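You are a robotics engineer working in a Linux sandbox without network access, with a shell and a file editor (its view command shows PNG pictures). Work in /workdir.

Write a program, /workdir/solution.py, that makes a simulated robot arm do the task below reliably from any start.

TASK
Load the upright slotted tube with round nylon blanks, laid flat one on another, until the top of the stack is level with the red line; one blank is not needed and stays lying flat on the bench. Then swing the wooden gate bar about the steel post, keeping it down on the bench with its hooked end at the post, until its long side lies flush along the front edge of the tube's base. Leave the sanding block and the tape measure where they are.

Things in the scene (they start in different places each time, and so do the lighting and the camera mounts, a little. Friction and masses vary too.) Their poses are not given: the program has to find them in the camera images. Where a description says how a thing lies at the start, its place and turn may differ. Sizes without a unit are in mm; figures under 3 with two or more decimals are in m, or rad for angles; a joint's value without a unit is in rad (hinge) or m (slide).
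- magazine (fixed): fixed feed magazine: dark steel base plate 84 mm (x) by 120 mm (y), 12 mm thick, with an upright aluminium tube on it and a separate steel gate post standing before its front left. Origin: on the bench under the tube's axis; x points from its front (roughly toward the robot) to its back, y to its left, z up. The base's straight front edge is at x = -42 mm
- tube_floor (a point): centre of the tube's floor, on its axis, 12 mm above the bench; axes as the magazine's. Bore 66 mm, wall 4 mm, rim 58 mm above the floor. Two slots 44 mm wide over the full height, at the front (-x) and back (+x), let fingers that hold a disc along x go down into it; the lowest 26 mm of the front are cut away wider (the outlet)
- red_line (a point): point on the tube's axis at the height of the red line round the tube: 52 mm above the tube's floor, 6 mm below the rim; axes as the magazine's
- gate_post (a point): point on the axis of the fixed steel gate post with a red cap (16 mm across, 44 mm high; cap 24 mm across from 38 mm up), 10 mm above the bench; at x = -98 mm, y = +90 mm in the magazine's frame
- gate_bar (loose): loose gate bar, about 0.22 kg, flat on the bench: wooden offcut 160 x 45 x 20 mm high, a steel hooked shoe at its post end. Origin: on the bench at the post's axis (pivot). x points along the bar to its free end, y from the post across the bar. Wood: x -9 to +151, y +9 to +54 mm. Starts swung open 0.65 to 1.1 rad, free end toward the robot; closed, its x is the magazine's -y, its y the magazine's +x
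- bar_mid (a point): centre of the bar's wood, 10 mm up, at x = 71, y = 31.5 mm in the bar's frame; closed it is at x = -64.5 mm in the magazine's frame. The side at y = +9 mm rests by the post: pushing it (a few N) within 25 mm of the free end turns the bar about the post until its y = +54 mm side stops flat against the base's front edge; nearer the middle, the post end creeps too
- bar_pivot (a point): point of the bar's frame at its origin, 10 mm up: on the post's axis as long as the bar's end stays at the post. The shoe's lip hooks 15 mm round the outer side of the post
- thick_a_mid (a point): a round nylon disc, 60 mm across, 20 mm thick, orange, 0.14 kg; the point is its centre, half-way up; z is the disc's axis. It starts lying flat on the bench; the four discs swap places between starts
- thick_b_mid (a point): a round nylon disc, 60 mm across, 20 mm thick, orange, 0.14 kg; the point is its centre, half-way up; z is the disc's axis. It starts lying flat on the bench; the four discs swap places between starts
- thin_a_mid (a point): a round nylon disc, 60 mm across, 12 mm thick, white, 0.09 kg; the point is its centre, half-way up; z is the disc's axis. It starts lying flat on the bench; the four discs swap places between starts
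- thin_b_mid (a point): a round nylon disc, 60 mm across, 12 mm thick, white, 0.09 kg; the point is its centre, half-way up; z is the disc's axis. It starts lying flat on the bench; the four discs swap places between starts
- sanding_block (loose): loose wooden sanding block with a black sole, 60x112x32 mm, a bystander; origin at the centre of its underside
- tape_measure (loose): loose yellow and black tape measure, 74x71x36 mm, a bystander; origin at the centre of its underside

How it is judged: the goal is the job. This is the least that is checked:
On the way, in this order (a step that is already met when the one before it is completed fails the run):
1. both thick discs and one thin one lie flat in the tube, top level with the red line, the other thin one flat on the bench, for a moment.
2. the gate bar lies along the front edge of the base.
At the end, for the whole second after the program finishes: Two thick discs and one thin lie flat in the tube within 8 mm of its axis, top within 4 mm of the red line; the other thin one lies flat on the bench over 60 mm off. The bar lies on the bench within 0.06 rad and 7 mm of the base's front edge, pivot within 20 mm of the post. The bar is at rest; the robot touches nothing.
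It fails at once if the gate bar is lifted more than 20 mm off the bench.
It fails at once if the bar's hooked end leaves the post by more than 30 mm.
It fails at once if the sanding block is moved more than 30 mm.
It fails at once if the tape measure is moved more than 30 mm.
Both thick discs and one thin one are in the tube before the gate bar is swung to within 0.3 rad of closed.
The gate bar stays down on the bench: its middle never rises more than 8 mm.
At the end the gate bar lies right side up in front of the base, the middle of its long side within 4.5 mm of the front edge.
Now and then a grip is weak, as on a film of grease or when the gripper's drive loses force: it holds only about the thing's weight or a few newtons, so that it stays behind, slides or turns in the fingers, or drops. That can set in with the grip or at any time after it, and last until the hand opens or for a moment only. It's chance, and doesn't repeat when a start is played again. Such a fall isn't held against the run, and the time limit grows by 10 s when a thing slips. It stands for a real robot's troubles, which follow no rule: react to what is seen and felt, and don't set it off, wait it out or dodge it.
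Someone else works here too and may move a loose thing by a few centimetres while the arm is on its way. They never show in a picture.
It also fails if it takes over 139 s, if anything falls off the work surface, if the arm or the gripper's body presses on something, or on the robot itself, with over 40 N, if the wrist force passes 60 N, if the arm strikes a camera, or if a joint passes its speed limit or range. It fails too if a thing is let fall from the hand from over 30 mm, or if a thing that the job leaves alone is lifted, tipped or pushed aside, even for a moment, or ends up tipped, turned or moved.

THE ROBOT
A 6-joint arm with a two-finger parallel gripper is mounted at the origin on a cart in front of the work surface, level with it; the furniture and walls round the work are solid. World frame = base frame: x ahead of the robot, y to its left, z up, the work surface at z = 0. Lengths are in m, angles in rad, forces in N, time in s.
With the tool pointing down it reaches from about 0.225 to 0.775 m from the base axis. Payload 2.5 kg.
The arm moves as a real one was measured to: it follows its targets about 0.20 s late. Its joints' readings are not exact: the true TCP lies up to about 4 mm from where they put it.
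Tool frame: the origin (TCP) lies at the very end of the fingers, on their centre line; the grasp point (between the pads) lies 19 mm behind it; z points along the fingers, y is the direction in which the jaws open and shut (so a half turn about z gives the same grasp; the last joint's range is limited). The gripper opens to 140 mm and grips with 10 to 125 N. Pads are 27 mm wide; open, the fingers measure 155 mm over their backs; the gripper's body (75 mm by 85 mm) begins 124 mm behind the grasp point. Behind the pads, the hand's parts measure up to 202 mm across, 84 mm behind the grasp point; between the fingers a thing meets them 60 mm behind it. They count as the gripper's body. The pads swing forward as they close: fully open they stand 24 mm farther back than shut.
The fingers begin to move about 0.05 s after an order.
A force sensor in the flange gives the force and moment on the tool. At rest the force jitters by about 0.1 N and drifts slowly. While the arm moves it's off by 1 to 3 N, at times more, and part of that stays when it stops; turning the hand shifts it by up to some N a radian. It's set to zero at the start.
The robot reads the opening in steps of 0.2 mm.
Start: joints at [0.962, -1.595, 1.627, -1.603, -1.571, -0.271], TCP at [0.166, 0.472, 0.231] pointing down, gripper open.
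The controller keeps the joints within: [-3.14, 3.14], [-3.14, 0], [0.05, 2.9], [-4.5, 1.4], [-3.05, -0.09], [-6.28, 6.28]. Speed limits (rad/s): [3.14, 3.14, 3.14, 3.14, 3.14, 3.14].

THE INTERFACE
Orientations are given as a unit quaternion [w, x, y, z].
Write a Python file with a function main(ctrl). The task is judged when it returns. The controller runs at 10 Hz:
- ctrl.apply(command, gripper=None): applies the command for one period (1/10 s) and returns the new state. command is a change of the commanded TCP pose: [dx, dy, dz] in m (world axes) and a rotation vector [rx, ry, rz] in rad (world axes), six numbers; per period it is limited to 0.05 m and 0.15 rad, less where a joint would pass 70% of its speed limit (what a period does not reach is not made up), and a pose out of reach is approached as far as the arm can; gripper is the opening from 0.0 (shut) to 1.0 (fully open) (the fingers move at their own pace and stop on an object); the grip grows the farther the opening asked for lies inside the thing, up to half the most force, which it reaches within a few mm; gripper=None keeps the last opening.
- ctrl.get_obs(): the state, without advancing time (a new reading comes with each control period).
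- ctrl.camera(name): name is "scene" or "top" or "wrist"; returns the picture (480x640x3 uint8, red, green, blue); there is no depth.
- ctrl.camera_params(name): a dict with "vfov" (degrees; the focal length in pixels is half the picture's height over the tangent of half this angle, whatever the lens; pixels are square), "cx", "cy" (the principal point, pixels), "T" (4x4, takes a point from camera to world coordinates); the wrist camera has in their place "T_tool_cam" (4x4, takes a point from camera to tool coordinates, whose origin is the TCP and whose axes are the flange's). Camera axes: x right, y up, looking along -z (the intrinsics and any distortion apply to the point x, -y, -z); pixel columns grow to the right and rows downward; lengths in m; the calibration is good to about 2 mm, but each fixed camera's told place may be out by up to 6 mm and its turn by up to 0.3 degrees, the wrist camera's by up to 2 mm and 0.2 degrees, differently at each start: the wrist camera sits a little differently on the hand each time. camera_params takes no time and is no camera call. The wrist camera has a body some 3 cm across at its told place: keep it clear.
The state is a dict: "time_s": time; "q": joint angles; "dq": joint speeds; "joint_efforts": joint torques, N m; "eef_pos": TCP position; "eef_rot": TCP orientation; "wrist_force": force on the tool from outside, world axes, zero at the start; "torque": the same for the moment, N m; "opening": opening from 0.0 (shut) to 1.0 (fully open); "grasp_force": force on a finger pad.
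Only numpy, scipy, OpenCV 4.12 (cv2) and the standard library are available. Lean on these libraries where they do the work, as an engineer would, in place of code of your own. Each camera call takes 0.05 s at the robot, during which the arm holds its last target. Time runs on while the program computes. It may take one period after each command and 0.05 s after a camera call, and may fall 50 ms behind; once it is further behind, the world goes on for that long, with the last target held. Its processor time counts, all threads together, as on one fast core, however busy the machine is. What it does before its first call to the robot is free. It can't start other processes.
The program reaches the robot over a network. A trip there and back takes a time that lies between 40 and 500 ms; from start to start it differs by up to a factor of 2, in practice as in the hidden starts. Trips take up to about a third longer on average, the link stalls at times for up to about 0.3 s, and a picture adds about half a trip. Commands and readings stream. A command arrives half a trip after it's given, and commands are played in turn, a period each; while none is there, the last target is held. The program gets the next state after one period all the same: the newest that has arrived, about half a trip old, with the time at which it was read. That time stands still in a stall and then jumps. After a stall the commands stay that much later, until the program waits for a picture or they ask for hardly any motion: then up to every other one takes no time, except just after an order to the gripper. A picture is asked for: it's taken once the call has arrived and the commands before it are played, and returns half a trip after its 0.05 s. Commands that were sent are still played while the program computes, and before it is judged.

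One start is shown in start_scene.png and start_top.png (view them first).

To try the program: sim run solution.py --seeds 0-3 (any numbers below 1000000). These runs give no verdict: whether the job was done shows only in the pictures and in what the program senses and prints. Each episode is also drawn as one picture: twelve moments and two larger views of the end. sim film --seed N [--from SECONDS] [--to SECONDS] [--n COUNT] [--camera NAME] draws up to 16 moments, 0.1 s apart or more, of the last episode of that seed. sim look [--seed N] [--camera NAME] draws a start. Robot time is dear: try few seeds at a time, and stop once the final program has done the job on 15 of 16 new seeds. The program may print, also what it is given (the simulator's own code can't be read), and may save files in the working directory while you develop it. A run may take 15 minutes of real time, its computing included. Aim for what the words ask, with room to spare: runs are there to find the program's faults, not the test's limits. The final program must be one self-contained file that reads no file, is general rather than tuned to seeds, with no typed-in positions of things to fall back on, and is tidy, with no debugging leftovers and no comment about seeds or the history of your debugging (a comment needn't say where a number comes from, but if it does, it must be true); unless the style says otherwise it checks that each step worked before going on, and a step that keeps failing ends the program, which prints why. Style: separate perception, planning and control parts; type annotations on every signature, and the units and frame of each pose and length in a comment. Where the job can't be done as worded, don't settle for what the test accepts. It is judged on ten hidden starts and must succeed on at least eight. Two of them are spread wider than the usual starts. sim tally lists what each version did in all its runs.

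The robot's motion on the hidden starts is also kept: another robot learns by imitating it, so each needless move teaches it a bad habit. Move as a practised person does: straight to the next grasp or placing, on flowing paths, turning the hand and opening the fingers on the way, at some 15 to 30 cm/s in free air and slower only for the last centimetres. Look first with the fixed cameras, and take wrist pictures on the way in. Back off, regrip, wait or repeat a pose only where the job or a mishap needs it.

View /workdir/start_scene.png

View /workdir/start_top.png

```bash
cd /workdir; ls -la; sim --help; sim run --help; sim film --help; sim look --help; nproc; python3 -V
```

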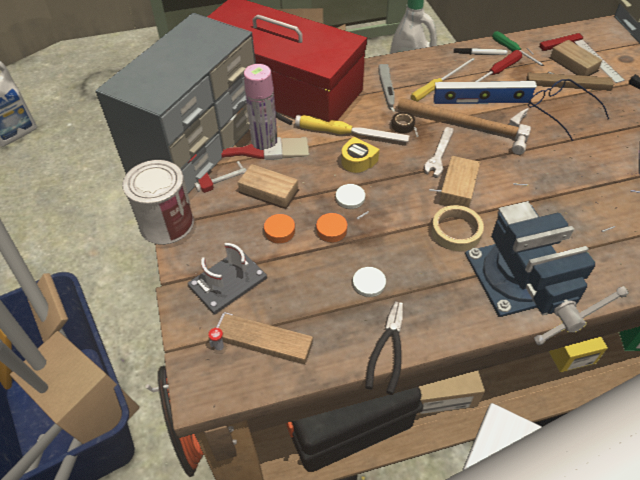

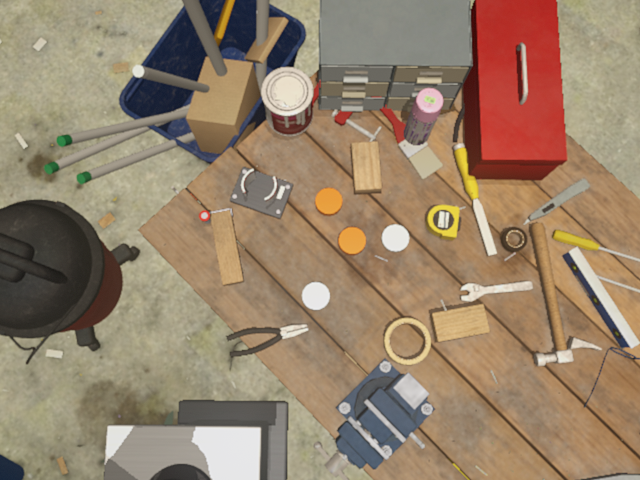

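```text
total 904
drwxr-xr-x  3 agent agent   4096 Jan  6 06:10 .
drwxr-xr-x 23 root  root    4096 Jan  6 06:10 ..
drwxr-xr-x  2 agent agent   4096 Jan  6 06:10 pics
-rw-r--r--  1 agent agent 478411 Jan  1  1970 start_scene.png
-rw-r--r--  1 agent agent 431025 Jan  1  1970 start_top.png
usage: sim [-h] {run,look,film,tally} ...

positional arguments:
  {run,look,film,tally}

options:
  -h, --help            show this help message and exit
usage: sim run [-h] [--seeds SEEDS] [--film] program

positional arguments:
  program

options:
  -h, --help     show this help message and exit
  --seeds SEEDS
  --film
usage: sim film [-h] [--seed SEED] [--from START] [--to STOP] [--n N]
                [--camera CAMERA]

options:
  -h, --help       show this help message and exit
  --seed SEED
  --from START
  --to STOP
  --n N
  --camera CAMERA
usage: sim look [-h] [--seed SEED] [--camera CAMERA]

options:
  -h, --help       show this help message and exit
  --seed SEED
  --camera CAMERA
4
Python 3.13.15
```

```bash
cd /workdir; mkdir -p dev; cat > dev/grab.py <<'E'
import numpy as np, cv2, pickle, os, time
def main(ctrl):
    d={}
    o=ctrl.get_obs(); print(o)
    for n in ("scene","top","wrist"):
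        d[n]=ctrl.camera(n); d[n+"_p"]=ctrl.camera_params(n); print(n,d[n+"_p"], ctrl.get_obs()["time_s"])
    d["obs"]=o
    k=0
    while os.path.exists(f"dev/g{k}.pkl"): k+=1
    pickle.dump(d,open(f"dev/g{k}.pkl","wb"))
    print(os.getcwd(),k)
E
sim run dev/grab.py --seeds 0; ls . dev pics; for s in 1 2 3; do sim look --seed $s --camera top; done; sim look --seed 0 --camera wrist
```

```text
seed 0: ran (2.88 s)
  peaks (forces smoothed over 0.04 s; joint_speed as a share of its limit): {'wrist_N': 0.02, 'joint_speed': 0.0}
  printed:
    {'time_s': 0.0, 'q': array([ 0.961668, -1.594512,  1.627248, -1.603488, -1.5708  , -0.271368]), 'dq': array([ 0.00048367, -0.00018266, -0.00072461, -0.00050447, -0.00053873,
            0.00025323]), 'joint_efforts': array([ 3.60175487e-03, -2.27701002e+01, -2.36956825e+01, -2.63024225e+00,
           -7.92847596e-03,  1.64114735e-03]), 'eef_pos': array([0.16570533, 0.47172973, 0.23117984]), 'eef_rot': array([ 9.22700429e-06,  8.15896683e-01,  5.78197719e-01, -2.02349126e-05]), 'wrist_force': array([0., 0., 0.]), 'torque': array([-4.91877605e-05, -6.92087504e-04,  4.18650929e-04]), 'grasp_force': 0.0, 'opening': 1.0006857142857142}
    scene {'vfov': 43.2798595879309, 'cx': 324.9367868613789, 'cy': 244.63138656558246, 'T': array([[-0.90227473,  0.32984365, -0.27767513,  0.19619396],
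           [-0.43088742, -0.71277494,  0.55343285,  0.31714033],
           [-0.01537356,  0.6189952 ,  0.78524429,  0.9045427 ],
           [ 0.        ,  0.        ,  0.        ,  1.        ]])} 0.35
    top {'vfov': 41.00863885182942, 'cx': 318.0645865357581, 'cy': 248.07794677911266, 'T': array([[-4.43116788e-03,  9.78355519e-01, -2.06883646e-01,
             2.54513992e-01],
           [-9.99989657e-01, -4.12321916e-03,  1.91966758e-03,
            -2.42415493e-01],
           [ 1.02509076e-03,  2.06890013e-01,  9.78363671e-01,
             1.35466760e+00],
           [ 0.00000000e+00,  0.00000000e+00,  0.00000000e+00,
             1.00000000e+00]])} 0.9083
    wrist {'vfov': 67.76086074009908, 'cx': 318.8757624291299, 'cy': 241.11865035816098, 'T_tool_cam': array([[-1.65238043e-04,  9.73284288e-01,  2.29603283e-01,
             7.65788156e-02],
           [ 9.99999982e-01,  1.40071648e-04,  1.25906324e-04,
            -6.19822935e-03],
           [ 9.03817370e-05,  2.29603299e-01, -9.73284294e-01,
            -2.24146742e-01],
           [ 0.00000000e+00,  0.00000000e+00,  0.00000000e+00,
             1.00000000e+00]])} 1.425
    /workdir 0
1 run
.:
dev
pics
start_scene.png
start_top.png

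dev:
g0.pkl
grab.py

pics:
picture: /workdir/pics/look_1.png
picture: /workdir/pics/look_2.png
picture: /workdir/pics/look_3.png
picture: /workdir/pics/look_4.png
```

```bash
cd /workdir; ls -la pics dev; python3 -c "
import cv2,numpy as np
ims=[cv2.imread(f'pics/look_{i}.png') for i in (1,2,3,4)]
print([i.shape for i in ims])
cv2.imwrite('dev/m.png',np.vstack([np.hstack(ims[:2]),np.hstack(ims[2:])]))"
```

View /workdir/dev/m.png

```text
dev:
total 2716
drwxr-xr-x 2 agent agent    4096 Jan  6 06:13 .
drwxr-xr-x 4 agent agent    4096 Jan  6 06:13 ..
-rw-r--r-- 1 agent agent 2766369 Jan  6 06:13 g0.pkl
-rw-r--r-- 1 agent agent     385 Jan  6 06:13 grab.py

pics:
total 1676
drwxr-xr-x 2 agent agent   4096 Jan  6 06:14 .
drwxr-xr-x 4 agent agent   4096 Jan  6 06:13 ..
-rw-r--r-- 1 agent agent 439730 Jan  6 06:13 look_1.png
-rw-r--r-- 1 agent agent 443020 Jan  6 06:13 look_2.png
-rw-r--r-- 1 agent agent 439832 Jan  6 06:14 look_3.png
-rw-r--r-- 1 agent agent 374463 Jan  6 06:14 look_4.png
[(480, 640, 3), (480, 640, 3), (480, 640, 3), (480, 640, 3)]
```

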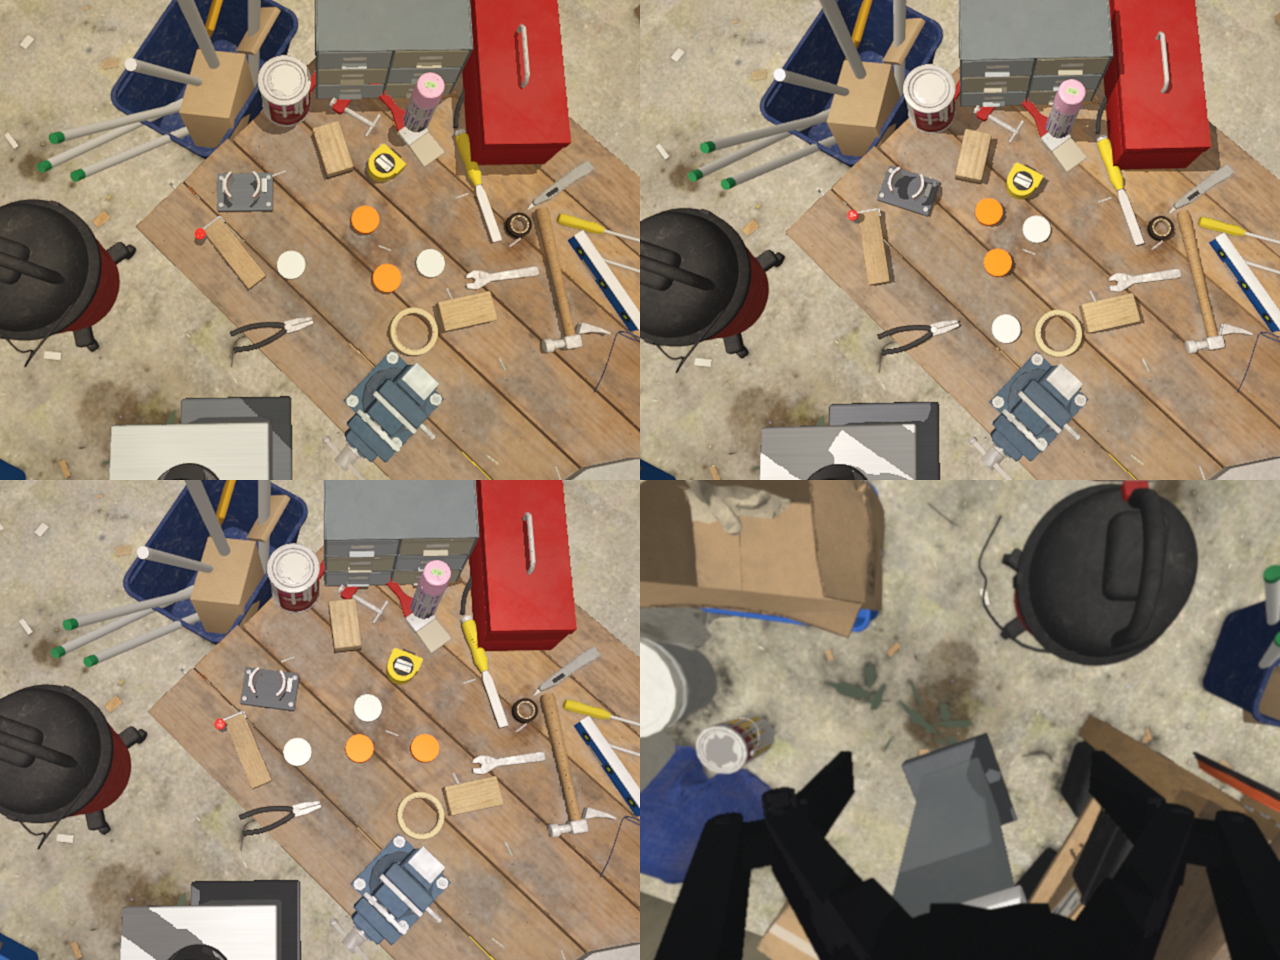

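```bash
cd /workdir; mkdir -p dev/looks; for s in $(seq 0 23); do p=$(sim look --seed $s --camera top | awk '{print $2}'); mv $p dev/looks/top$s.png; done; python3 -c "
import cv2,numpy as np,pickle
ims=[cv2.imread(f'dev/looks/top{i}.png')[100:380,150:490] for i in range(24)]
cv2.imwrite('dev/m.png',np.vstack([np.hstack(ims[r*6:r*6+6]) for r in range(4)]))
d=pickle.load(open('dev/g0.pkl','rb'))
a=cv2.resize(d['top'][150:310,180:340,::-1],None,fx=5,fy=5,interpolation=cv2.INTER_CUBIC)
b=cv2.resize(d['scene'][210:370,170:330,::-1],None,fx=5,fy=5,interpolation=cv2.INTER_CUBIC)
cv2.imwrite('dev/z.png',np.hstack([a,b]))"
```

View /workdir/dev/m.png

View /workdir/dev/z.png

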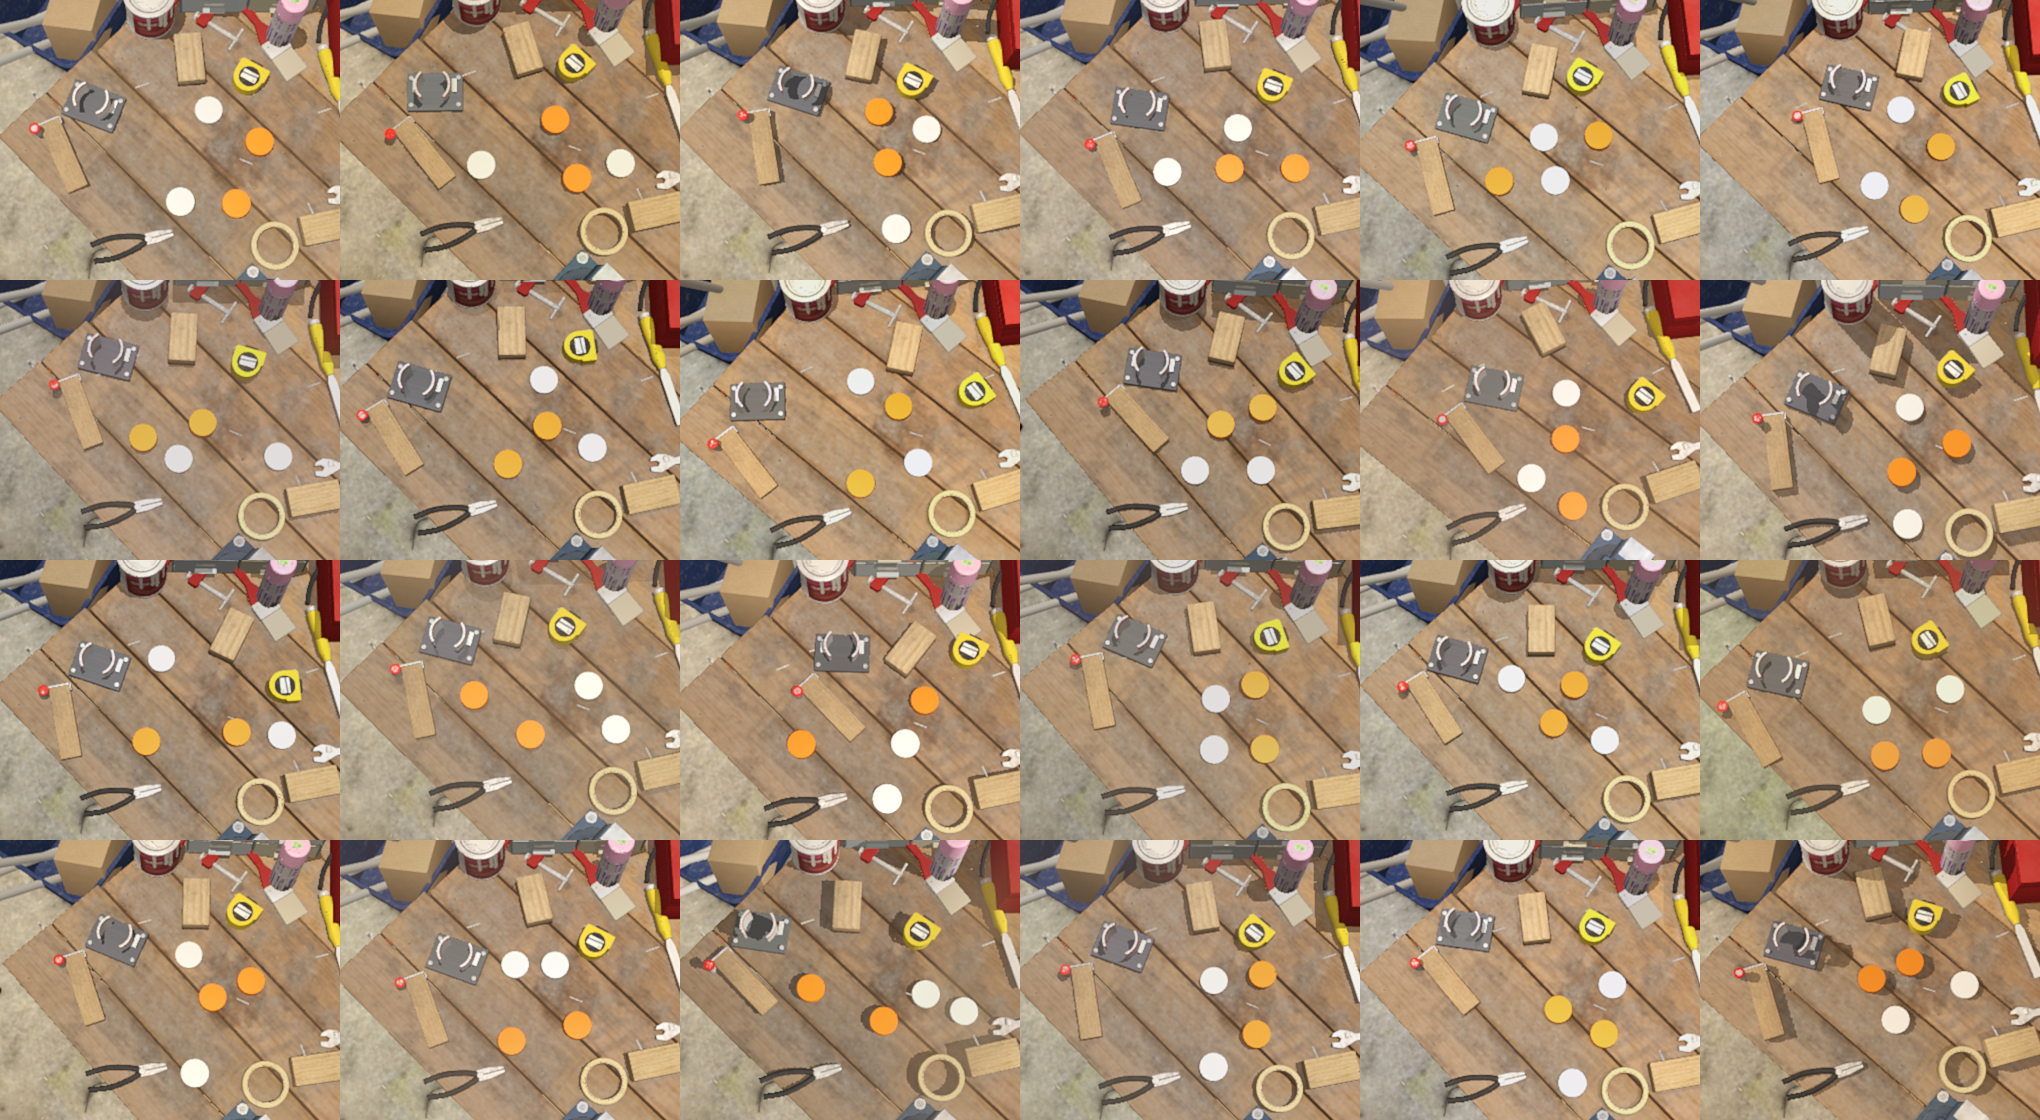

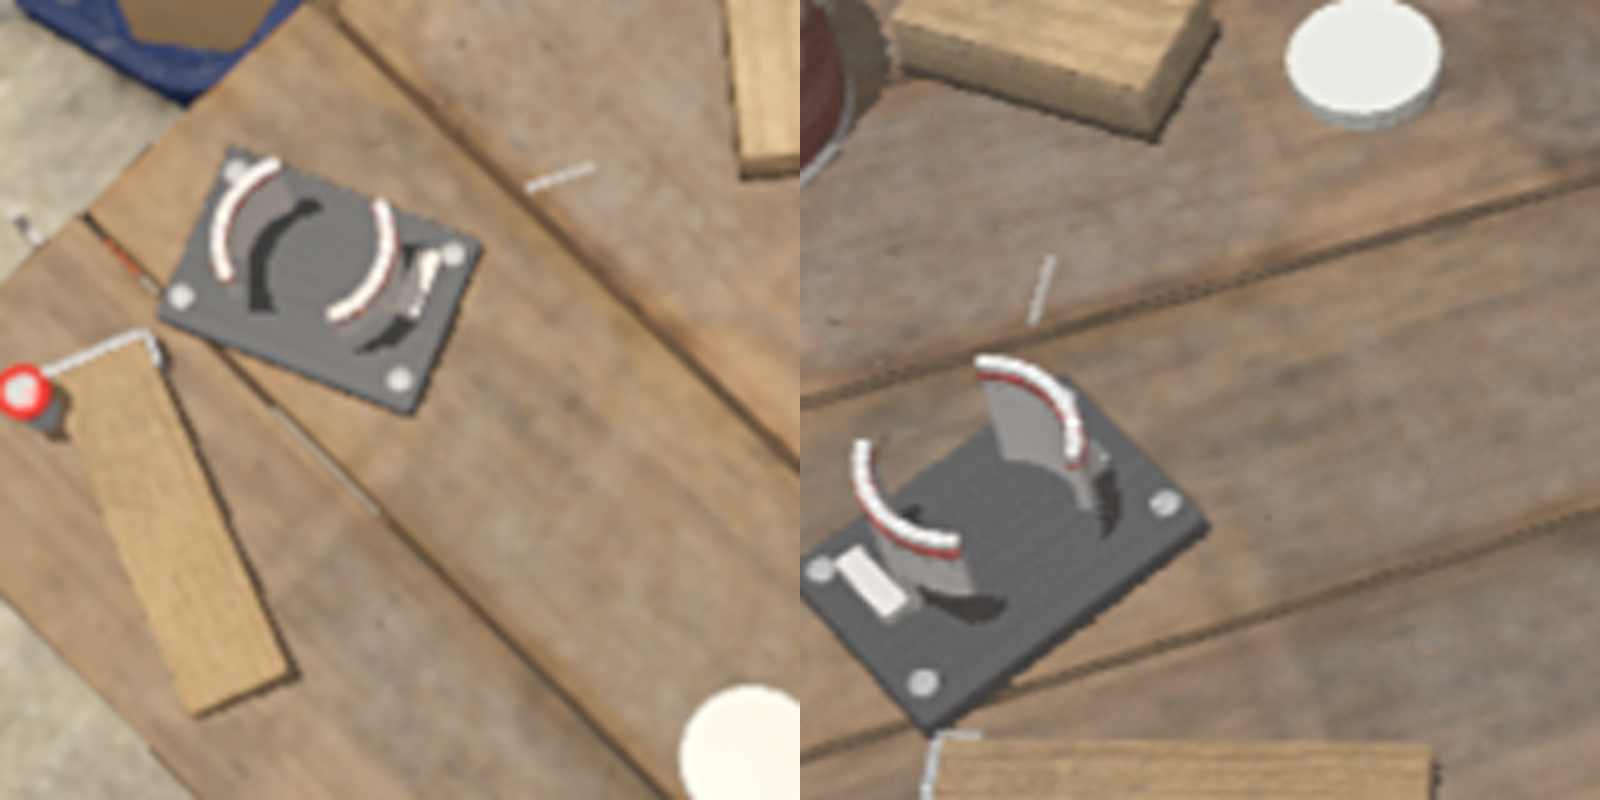

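```bash
cd /workdir; cat > dev/c.py <<'E'
import cv2,numpy as np,pickle
d=pickle.load(open('dev/g0.pkl','rb')); p=d['top_p']
f=240/np.tan(np.radians(p['vfov'])/2); K=np.array([[f,0,p['cx']],[0,f,p['cy']],[0,0,1]])
P=K@np.diag([1,-1,-1])@np.linalg.inv(p['T'])[:3]
def bp(u,v,z):
    H=np.c_[P[:,0],P[:,1],P[:,2]*z+P[:,3]]; w=np.linalg.solve(H,[u,v,1]); return (w[:2]/w[2]).round(3)
for n,u,v,z in [('cap',184,228,.044),('tube',240,198,.07),('w',358,210,.012),('o',410,241,.02),('o',386,303,.02),('ring',425,345,.02),('can',290,110,0),('spray',420,135,0),('vise',385,375,0),('corner',140,230,0)]: print(n,bp(u,v,z))
rows=[]
for i in (0,6,8,11,15,20,23,17):
    im=cv2.imread(f'dev/looks/top{i}.png')[100:380,150:490]
    hsv=cv2.cvtColor(cv2.GaussianBlur(im,(0,0),0.8),cv2.COLOR_BGR2HSV_FULL)
    h=np.clip(hsv[...,0].astype(int)*6,0,255).astype('uint8')
    rows.append(np.hstack([cv2.applyColorMap(c,cv2.COLORMAP_TURBO) for c in (h,hsv[...,1],hsv[...,2])]))
cv2.imwrite('dev/m.png',np.hstack([np.vstack(rows[:4]),np.vstack(rows[4:])]))
for i in range(24):
    im=cv2.imread(f'dev/looks/top{i}.png'); hsv=cv2.cvtColor(im,cv2.COLOR_BGR2HSV)
    c=cv2.HoughCircles(cv2.GaussianBlur(im[150:380,230:470,2],(0,0),1),cv2.HOUGH_GRADIENT,1,20,param1=60,param2=15,minRadius=13,maxRadius=15)[0][:4]
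    print(i,sorted([hsv[int(y)+150,int(x)+230].tolist() for x,y,r in c],key=lambda a:a[1]),np.median(hsv[200:330,260:420].reshape(-1,3),0))
E
python3 dev/c.py
```

View /workdir/dev/m.png

```text
cap [0.576 0.036]
tube [ 0.633 -0.083]
w [ 0.622 -0.332]
o [ 0.551 -0.441]
o [ 0.419 -0.386]
ring [ 0.332 -0.464]
can [ 0.86  -0.183]
spray [ 0.799 -0.475]
vise [ 0.272 -0.383]
corner [0.583 0.141]
0 [[22, 18, 255], [20, 26, 252], [18, 193, 255], [17, 201, 255]] [ 15.  81. 167.]
1 [[24, 31, 246], [23, 32, 247], [21, 35, 255], [17, 201, 254]] [ 16.  95. 163.]
2 [[170, 11, 68], [23, 18, 255], [21, 20, 255], [18, 208, 255]] [ 16.  83. 173.]
3 [[26, 14, 255], [17, 23, 254], [17, 177, 255], [17, 182, 255]] [ 15.  77. 165.]
4 [[0, 0, 230], [150, 1, 237], [150, 1, 237], [20, 192, 237]] [ 16.  83. 179.]
5 [[10, 3, 241], [120, 3, 242], [128, 4, 242], [21, 174, 238]] [ 15.  94. 184.]
6 [[6, 6, 225], [0, 6, 226], [15, 9, 217], [21, 167, 225]] [ 15.  81. 167.]
7 [[8, 4, 237], [12, 5, 239], [20, 180, 237], [20, 187, 237]] [ 15.  86. 165.]
8 [[38, 4, 241], [114, 5, 243], [22, 180, 237], [21, 194, 238]] [ 15.  97. 182.]
9 [[10, 3, 230], [15, 4, 230], [165, 8, 121], [21, 162, 231]] [ 15.  87. 161.]
10 [[18, 18, 255], [22, 26, 255], [16, 178, 255], [16, 183, 255]] [ 15.  89. 170.]
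11 [[20, 21, 250], [20, 25, 255], [16, 209, 250], [16, 211, 250]] [ 15.  84. 168.]
12 [[15, 4, 240], [150, 6, 123], [20, 177, 241], [20, 179, 241]] [ 15.  82. 163.]
13 [[30, 12, 255], [175, 12, 131], [17, 178, 255], [17, 182, 255]] [ 15.  81. 163.]
14 [[30, 10, 255], [30, 12, 255], [16, 200, 255], [16, 204, 255]] [ 15.  89. 168.]
15 [[8, 5, 225], [8, 5, 225], [22, 148, 225], [21, 161, 225]] [ 15.  84. 169.]
16 [[0, 0, 240], [0, 1, 243], [0, 1, 241], [19, 183, 241]] [ 16.  81. 175.]
17 [[30, 24, 238], [29, 27, 238], [17, 179, 238], [17, 182, 238]] [ 15.  98. 166.]
18 [[27, 18, 255], [19, 30, 253], [17, 192, 255], [17, 197, 255]] [ 15.  85. 166.]
19 [[27, 9, 253], [23, 21, 241], [17, 179, 251], [17, 185, 253]] [ 15.  82. 169.]
20 [[24, 21, 240], [24, 22, 239], [17, 203, 251], [17, 207, 252]] [ 15.   85.5 155. ]
21 [[18, 5, 241], [19, 8, 241], [176, 14, 128], [19, 182, 243]] [ 15.  80. 165.]
22 [[170, 3, 235], [140, 3, 240], [11, 15, 136], [22, 175, 240]] [ 15.  88. 179.]
23 [[17, 34, 245], [17, 34, 246], [15, 214, 241], [15, 216, 241]] [ 15.  95. 163.]
```

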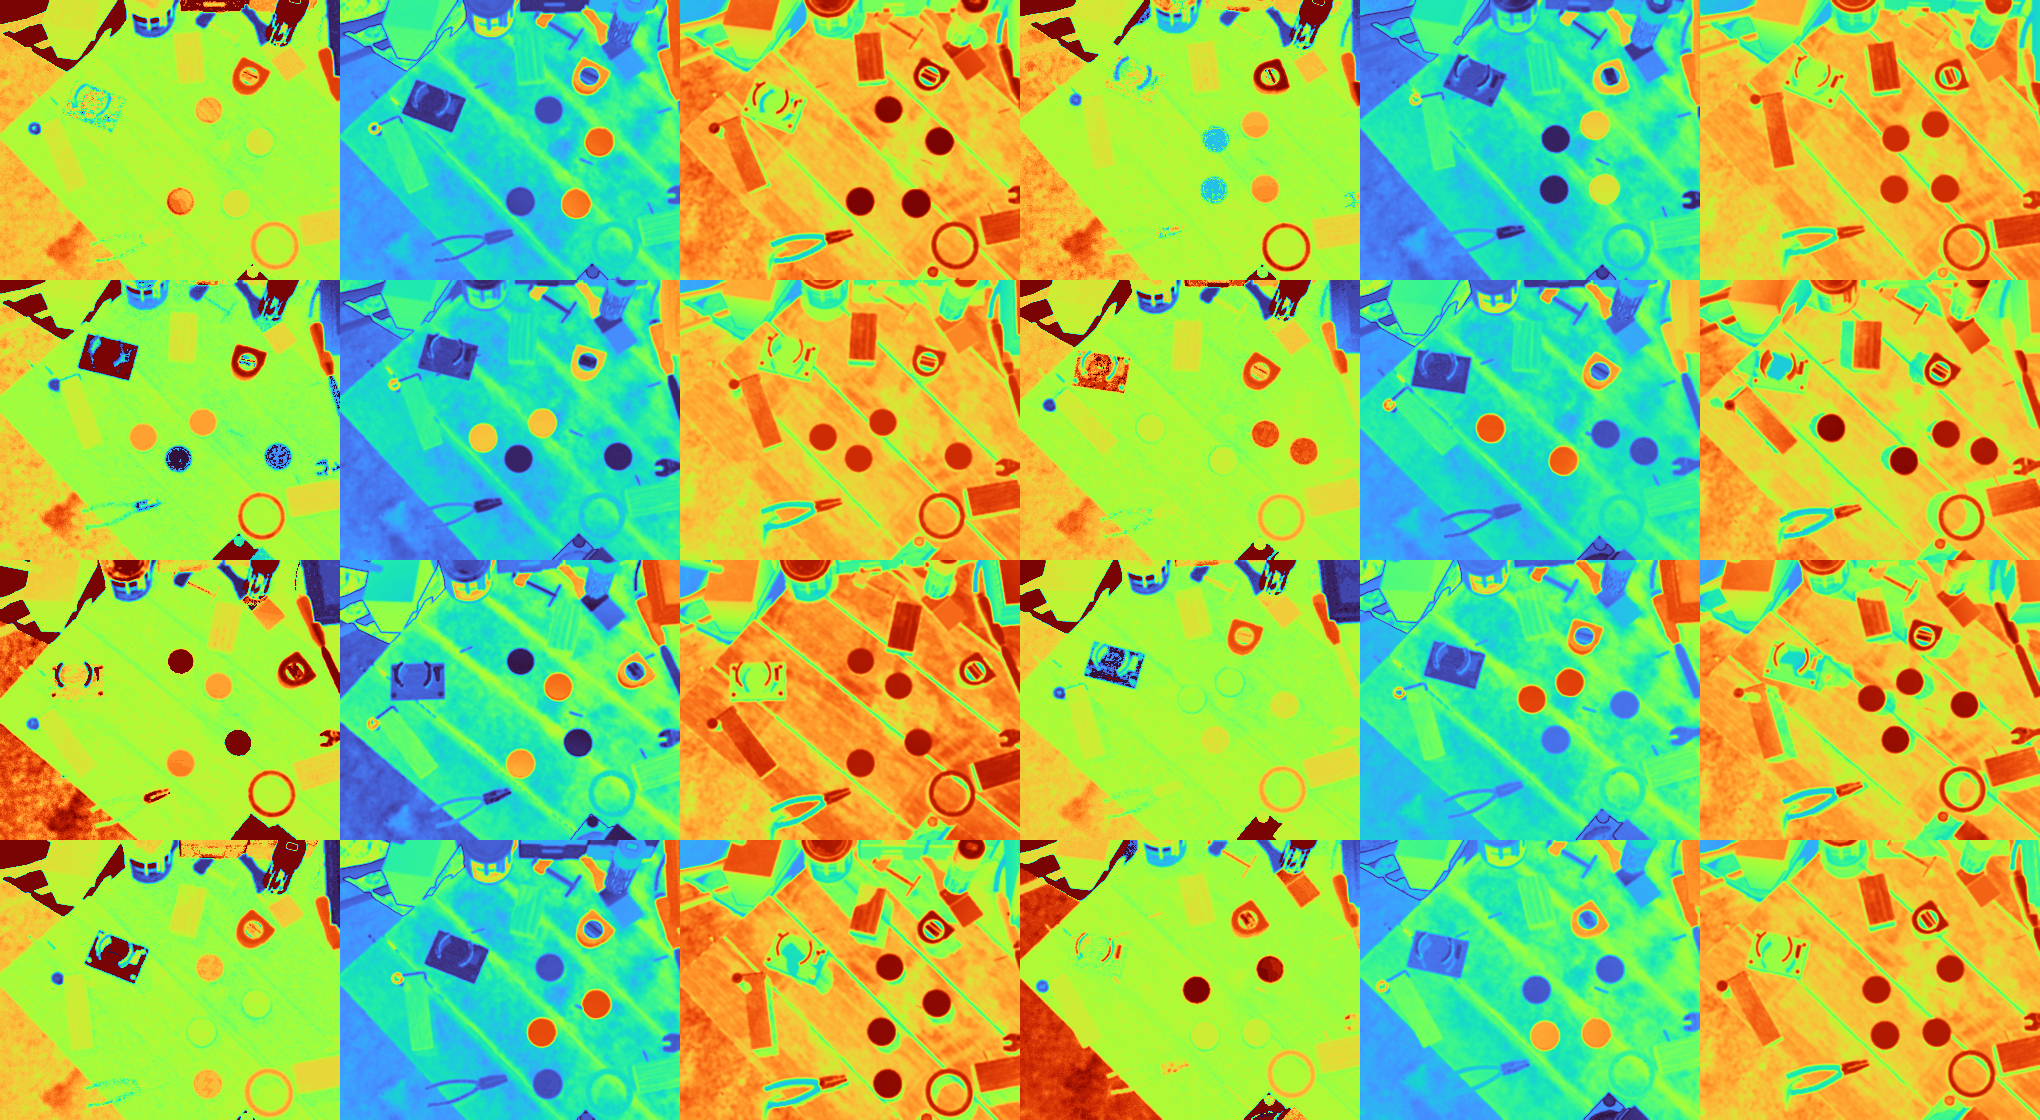

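```bash
cd /workdir; cat > dev/probe.py <<'E'
import numpy as np, cv2, pickle
from scipy.spatial.transform import Rotation as R
def main(ctrl):
    o=ctrl.get_obs(); log=[]; pics=[]
    Rm=lambda o:R.from_quat(np.roll(o['eef_rot'],-1)).as_matrix()
    cur=np.r_[o['eef_pos'],np.arctan2(Rm(o)[1,0],Rm(o)[0,0])]
    def step(p,g=None):
        d=p-cur; cur[:]=p
        o=ctrl.apply([*d[:3],0,0,d[3]],gripper=g); log.append((cur.copy(),g,o)); return o
    def go(p,T,g=None,w=4):
        a=cur.copy(); n=int(T*10)
        for i in range(1,n+1):
            s=i/n; step(a+(np.array(p)-a)*s*s*(3-2*s),g)
        for i in range(w): step(cur.copy())
    def pic(tag):
        im=ctrl.camera('wrist'); o=ctrl.get_obs(); pics.append((tag,im,o)); print(tag,o['time_s'],(o['eef_pos']-cur[:3]).round(4),o['wrist_force'].round(1)); return im,o
    p=ctrl.camera_params('wrist'); h=np.radians(68.2); ux=np.array([np.cos(h),np.sin(h)])
    go([.46,-.01,.10,h-.9],2.2,0.0); pic('bar')
    go([.551,-.441,.09,h],2.2,.62); im,o=pic('disc')
    T=np.eye(4);T[:3,:3]=Rm(o);T[:3,3]=o['eef_pos'];T=T@p['T_tool_cam']
    f=240/np.tan(np.radians(p['vfov'])/2); K=np.array([[f,0,p['cx']],[0,f,p['cy']],[0,0,1]])
    P=K@np.diag([1,-1,-1])@np.linalg.inv(T)[:3]; H=np.c_[P[:,0],P[:,1],P[:,2]*.02+P[:,3]]
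    A=np.array([[.001,0,.551-.06],[0,.001,-.441-.06],[0,0,1]])
    hsv=cv2.cvtColor(cv2.warpPerspective(im,H@A,(120,120),flags=cv2.WARP_INVERSE_MAP|1),cv2.COLOR_RGB2HSV)
    yy,xx=np.nonzero((hsv[...,1]>140)&(hsv[...,2]>150)); c=(A@[xx.mean(),yy.mean(),1])[:2]; print(c,len(xx))
    go([*c,.004,h],1.2); pic('down')
    for w in (66,62,61,60,59.5,59,58.5,58):
        for i in range(5): o=step(cur.copy(),w/140)
        print(w,o['opening']*140,o['grasp_force'],o['wrist_force'].round(1))
    pic('grip')
    go([*c,.095,h],.8,w=0)
    t=np.array([.633,-.083])
    go([*(t-.07*ux),.095,h],1.6); pic('tube70')
    go([*(t-.035*ux),.095,h],.5); pic('tube35')
    go([*t,.095,h],.5); pic('tube0')
    go([.622,-.332,.09,h],1.4); pic('white')
    go([*c,.05,h],1.,w=0); go([*c,.005,h],.7)
    for z in (4,3.5,3,2.5):
        go([*c,z/1000,h],.1,w=6); o=log[-1][2]; print(z,o['eef_pos'][2],o['wrist_force'].round(1))
    go(cur.copy(),.3,.5); go([*c,.05,h],.6)
    pickle.dump((p,pics,log),open('dev/probe.pkl','wb'))
E
sim run dev/probe.py --seeds 0; python3 -c "
import cv2,numpy as np,pickle
p,pics,log=pickle.load(open('dev/probe.pkl','rb'))
ims=[i[...,::-1] for t,i,o in pics]; ims.append(ims[0]*0)
cv2.imwrite('dev/m.png',np.vstack([np.hstack(ims[r*3:r*3+3]) for r in range(3)]))
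for c,g,o in log[:60]: print(c.round(4),g,o['time_s'],o['eef_pos'].round(4),round(o['opening']*140,1),o['wrist_force'].round(1))
"
```

View /workdir/dev/m.png

```text
seed 0: ran (29.88 s)
  peaks (forces smoothed over 0.04 s; joint_speed as a share of its limit): {'wrist_N': 15.77, 'joint_speed': 0.32}
  printed:
    bar 3.0083 [-0.      0.0001  0.0001] [ 6.4 -4.8  0.1]
    disc 6.2167 [-0.0001  0.     -0.    ] [ 0.2  0.3 -0.1]
    [ 0.5516537  -0.44099759] 2905
    down 8.3167 [0.     0.     0.0001] [0.4 0.2 0.4]
    66 66.068 0.0 [0.4 0.1 0.2]
    62 62.087999999999994 0.0 [0.3 0.2 0.2]
    61 61.092999999999996 0.1704257075653004 [0.2 0.2 0.8]
    60 60.098 2.0531963618122973 [0.2 0.2 0.8]
    59.5 59.7 5.813979151353124 [0.2 0.3 1.6]
    59 59.30199999999999 10.013992945896462 [-0.2  0.3  1.9]
    58.5 59.103 14.505015889035349 [0.1 0.4 2.3]
    58 58.70499999999999 19.237239819126444 [-0.1  0.6  2.9]
    grip 12.9083 [ 0.0001 -0.0001  0.0003] [-0.2  0.5  3. ]
    tube70 16.275 [-0.0001  0.     -0.0001] [ 0.1 -0.  -1.2]
    tube35 17.75 [-0.0001  0.     -0.0001] [-0.  -0.5 -1.8]
    tube0 19.2333 [-0.0001  0.     -0.0001] [ 0.4 -0.1 -1.1]
    white 21.6 [-0.0001  0.0001 -0.0002] [ 0.5  0.3 -1.2]
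    4 0.00432749013167107 [-0.1  0.4  1.9]
    3.5 0.0041965744909221135 [-0.9  1.3  6.6]
    3 0.004124163081712148 [-1.4  2.1 11. ]
    2.5 0.0040380751525615835 [-2.   2.6 15.2]
seed 0 drawn, picture: /workdir/pics/film_2_0.png
1 run
[0.1675 0.4688 0.2304 1.2274] 0.0 0.0 [0.1657 0.4717 0.2312] 140.1 [0. 0. 0.]
[0.1726 0.4605 0.2281 1.2111] 0.0 0.025 [0.1657 0.4718 0.2312] 140.1 [ 0.  -0.1  0. ]
[0.1806 0.4473 0.2245 1.1852] 0.0 0.15 [0.1657 0.4717 0.2312] 140.1 [-0.   0.1 -0.1]
[0.1914 0.4297 0.2197 1.1509] 0.0 0.2417 [0.1658 0.4717 0.2312] 137.7 [-0.   0.2 -0.1]
[0.2044 0.4084 0.2139 1.1091] 0.0 0.3333 [0.1662 0.471  0.231 ] 115.6 [-0.5  0.4 -0.2]
[0.2194 0.3838 0.2072 1.0609] 0.0 0.425 [0.168  0.468  0.2301] 92.7 [-0.8  0.7  0.2]
[0.2361 0.3565 0.1998 1.0074] 0.0 0.5167 [0.172  0.4617 0.2284] 69.7 [-0.1  0.7 -0.4]
[0.2541 0.327  0.1918 0.9497] 0.0 0.65 [0.1814 0.4467 0.2245] 36.4 [-0.4  1.5  0.3]
[0.2732 0.2958 0.1833 0.8888] 0.0 0.7167 [0.1879 0.4364 0.2217] 19.7 [-0.3  0.4 -0.1]
[0.2928 0.2636 0.1745 0.8258] 0.0 0.8583 [0.2054 0.4085 0.2142] 0.0 [ 0.9 -0.7  0.1]
[0.3129 0.2309 0.1656 0.7617] 0.0 0.95 [0.2191 0.3867 0.2083] 0.0 [ 0.5 -0.4 -0.3]
[0.3329 0.1981 0.1567 0.6976] 0.0 1.0167 [0.23   0.3694 0.2036] 0.0 [ 2.   0.2 -0.1]
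[0.3525 0.1659 0.1479 0.6345] 0.0 1.1083 [0.2459 0.3439 0.1966] 0.0 [ 2.   0.2 -0.2]
[0.3716 0.1348 0.1394 0.5736] 0.0 1.25 [0.2724 0.3014 0.185 ] 0.0 [ 2.2 -0.6  0.1]
[0.3896 0.1053 0.1314 0.5159] 0.0 1.35 [0.2919 0.27   0.1763] 0.0 [ 2.7 -0.4 -1.1]
[0.4063 0.0779 0.1239 0.4624] 0.0 1.4333 [0.3084 0.2432 0.1689] 0.0 [ 3.8 -2.1 -0.3]
[0.4213 0.0533 0.1172 0.4143] 0.0 1.5167 [0.3249 0.2164 0.1615] 0.0 [ 4.2 -0.8 -0.2]
[0.4344 0.032  0.1114 0.3725] 0.0 1.6417 [0.3493 0.1765 0.1505] 0.0 [ 5.1 -2.2  1.3]
[0.4451 0.0144 0.1067 0.3381] 0.0 1.7167 [0.3635 0.1531 0.1442] 0.0 [ 5.4 -1.3 -0.2]
[0.4531 0.0012 0.1031 0.3123] 0.0 1.8583 [0.3888 0.111  0.1328] 0.0 [ 6.  -4.1 -0.4]
[ 0.4582 -0.0071  0.1008  0.296 ] 0.0 1.9167 [0.3985 0.0948 0.1284] 0.0 [ 6.3 -3.5  0.3]
[ 0.46   -0.01    0.1     0.2903] 0.0 2.0167 [0.4138 0.0689 0.1214] 0.0 [ 5.8 -3.9  0.1]
[ 0.46   -0.01    0.1     0.2903] None 2.1417 [0.4305 0.0407 0.1138] 0.0 [ 5.8 -3.8 -0. ]
[ 0.46   -0.01    0.1     0.2903] None 2.2583 [0.4428 0.0196 0.1081] 0.0 [ 6.9 -4.9  0.1]
[ 0.46   -0.01    0.1     0.2903] None 2.325 [0.4479 0.0107 0.1056] 0.0 [ 6.5 -4.6 -0.1]
[ 0.46   -0.01    0.1     0.2903] None 2.4417 [ 0.4546 -0.0006  0.1025] 0.0 [ 6.5 -4.6 -0.6]
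[ 0.4605 -0.0126  0.0999  0.2957] 0.62 3.125 [ 0.46 -0.01  0.1 ] 0.0 [ 6.5 -4.6 -0.2]
[ 0.4621 -0.02    0.0998  0.3113] 0.62 3.2333 [ 0.46 -0.01  0.1 ] 0.0 [ 6.3 -4.9 -0.5]
[ 0.4646 -0.0319  0.0995  0.336 ] 0.62 3.3083 [ 0.46 -0.01  0.1 ] 0.0 [ 6.4 -4.7 -0.3]
[ 0.4679 -0.0476  0.0991  0.3688] 0.62 3.3833 [ 0.46 -0.01  0.1 ] 0.0 [ 6.3 -4.7 -0.3]
[ 0.472  -0.0667  0.0987  0.4086] 0.62 3.5 [ 0.4601 -0.0102  0.1   ] 14.1 [ 6.4 -4.3 -0.2]
[ 0.4766 -0.0887  0.0982  0.4546] 0.62 3.6333 [ 0.4607 -0.0133  0.1   ] 47.4 [ 5.9 -4.4 -0.8]
[ 0.4818 -0.1131  0.0976  0.5057] 0.62 3.6833 [ 0.4613 -0.0159  0.0999] 59.9 [ 6.2 -3.9  0.1]
[ 0.4873 -0.1395  0.097   0.5608] 0.62 3.8333 [ 0.4644 -0.0299  0.0996] 86.8 [ 6.3 -4.1  0.3]
[ 0.4932 -0.1674  0.0963  0.6189] 0.62 3.9333 [ 0.4675 -0.0439  0.0993] 86.8 [ 5.4 -3.3 -0.8]
[ 0.4993 -0.1962  0.0957  0.6791] 0.62 4.0 [ 0.47   -0.0553  0.0991] 86.8 [ 5.1 -2.9 -0.3]
[ 0.5055 -0.2255  0.095   0.7403] 0.62 4.1417 [ 0.4763 -0.084   0.0984] 86.8 [ 5.4 -4.  -0.5]
[ 0.5117 -0.2548  0.0943  0.8015] 0.62 4.2167 [ 0.4801 -0.1013  0.0981] 86.8 [ 5.9 -3.6  0.6]
[ 0.5178 -0.2836  0.0937  0.8617] 0.62 4.3333 [ 0.4865 -0.1307  0.0975] 86.8 [ 4.7 -2.6 -0. ]
[ 0.5237 -0.3115  0.093   0.9198] 0.62 4.4333 [ 0.4923 -0.1576  0.0969] 86.8 [ 4.5 -2.6  0. ]
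[ 0.5292 -0.3379  0.0924  0.975 ] 0.62 4.55 [ 0.4984 -0.1872  0.0962] 86.8 [ 5.  -0.8 -0.7]
[ 0.5344 -0.3623  0.0918  1.026 ] 0.62 4.625 [ 0.5027 -0.207   0.0958] 86.8 [ 4.7 -2.1 -0.1]
[ 0.539  -0.3843  0.0913  1.072 ] 0.62 4.7333 [ 0.5091 -0.2373  0.0952] 86.8 [ 4.2 -1.8  0.5]
[ 0.5431 -0.4034  0.0909  1.1119] 0.62 4.825 [ 0.5146 -0.2633  0.0946] 86.8 [ 3.4 -1.1 -0.8]
[ 0.5464 -0.4191  0.0905  1.1447] 0.62 4.9167 [ 0.52   -0.2891  0.094 ] 86.8 [ 3.4 -0.9  0.3]
[ 0.5489 -0.431   0.0902  1.1694] 0.62 5.0 [ 0.5247 -0.3119  0.0935] 86.8 [ 3.  -1.3 -0. ]
[ 0.5505 -0.4384  0.0901  1.1849] 0.62 5.15 [ 0.5326 -0.3502  0.0926] 86.8 [ 0.4 -1.  -0.8]
[ 0.551  -0.441   0.09    1.1903] 0.62 5.2333 [ 0.5366 -0.3695  0.0921] 86.8 [ 1.9 -1.2 -0.2]
[ 0.551  -0.441   0.09    1.1903] None 5.35 [ 0.5414 -0.3933  0.0914] 86.8 [ 1.4 -0.3  0.8]
[ 0.551  -0.441   0.09    1.1903] None 5.4417 [ 0.5446 -0.409   0.0909] 86.8 [ 0.6 -0.4  0.4]
[ 0.551  -0.441   0.09    1.1903] None 5.5333 [ 0.5471 -0.4216  0.0905] 86.8 [ 0.8 -0.6  0.1]
[ 0.551  -0.441   0.09    1.1903] None 5.6417 [ 0.5492 -0.432   0.0902] 86.8 [ 0.1 -0.3 -0.1]
[ 0.551  -0.441   0.0883  1.1903] None 6.3083 [ 0.551 -0.441  0.09 ] 86.8 [ 0.2  0.3 -0.3]
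[ 0.551  -0.441   0.0836  1.1903] None 6.3667 [ 0.551 -0.441  0.09 ] 86.8 [ 0.2  0.3 -0.1]
[ 0.5511 -0.441   0.0766  1.1903] None 6.5 [ 0.551  -0.4409  0.09  ] 86.8 [ 0.5  0.5 -0.2]
[ 0.5512 -0.441   0.0677  1.1903] None 6.6167 [ 0.551  -0.441   0.0899] 86.8 [0.3 0.6 0. ]
[ 0.5512 -0.441   0.0577  1.1903] None 6.7083 [ 0.551  -0.441   0.0892] 86.8 [0.3 0.4 0.2]
[ 0.5513 -0.441   0.047   1.1903] None 6.7917 [ 0.551  -0.4411  0.0873] 86.8 [0.1 0.1 0.3]
[ 0.5514 -0.441   0.0363  1.1903] None 6.8917 [ 0.5511 -0.441   0.0831] 86.8 [ 0.3 -0.1  1.2]
[ 0.5515 -0.441   0.0263  1.1903] None 6.975 [ 0.5512 -0.4411  0.0779] 86.8 [0.3 0.1 0.6]
```

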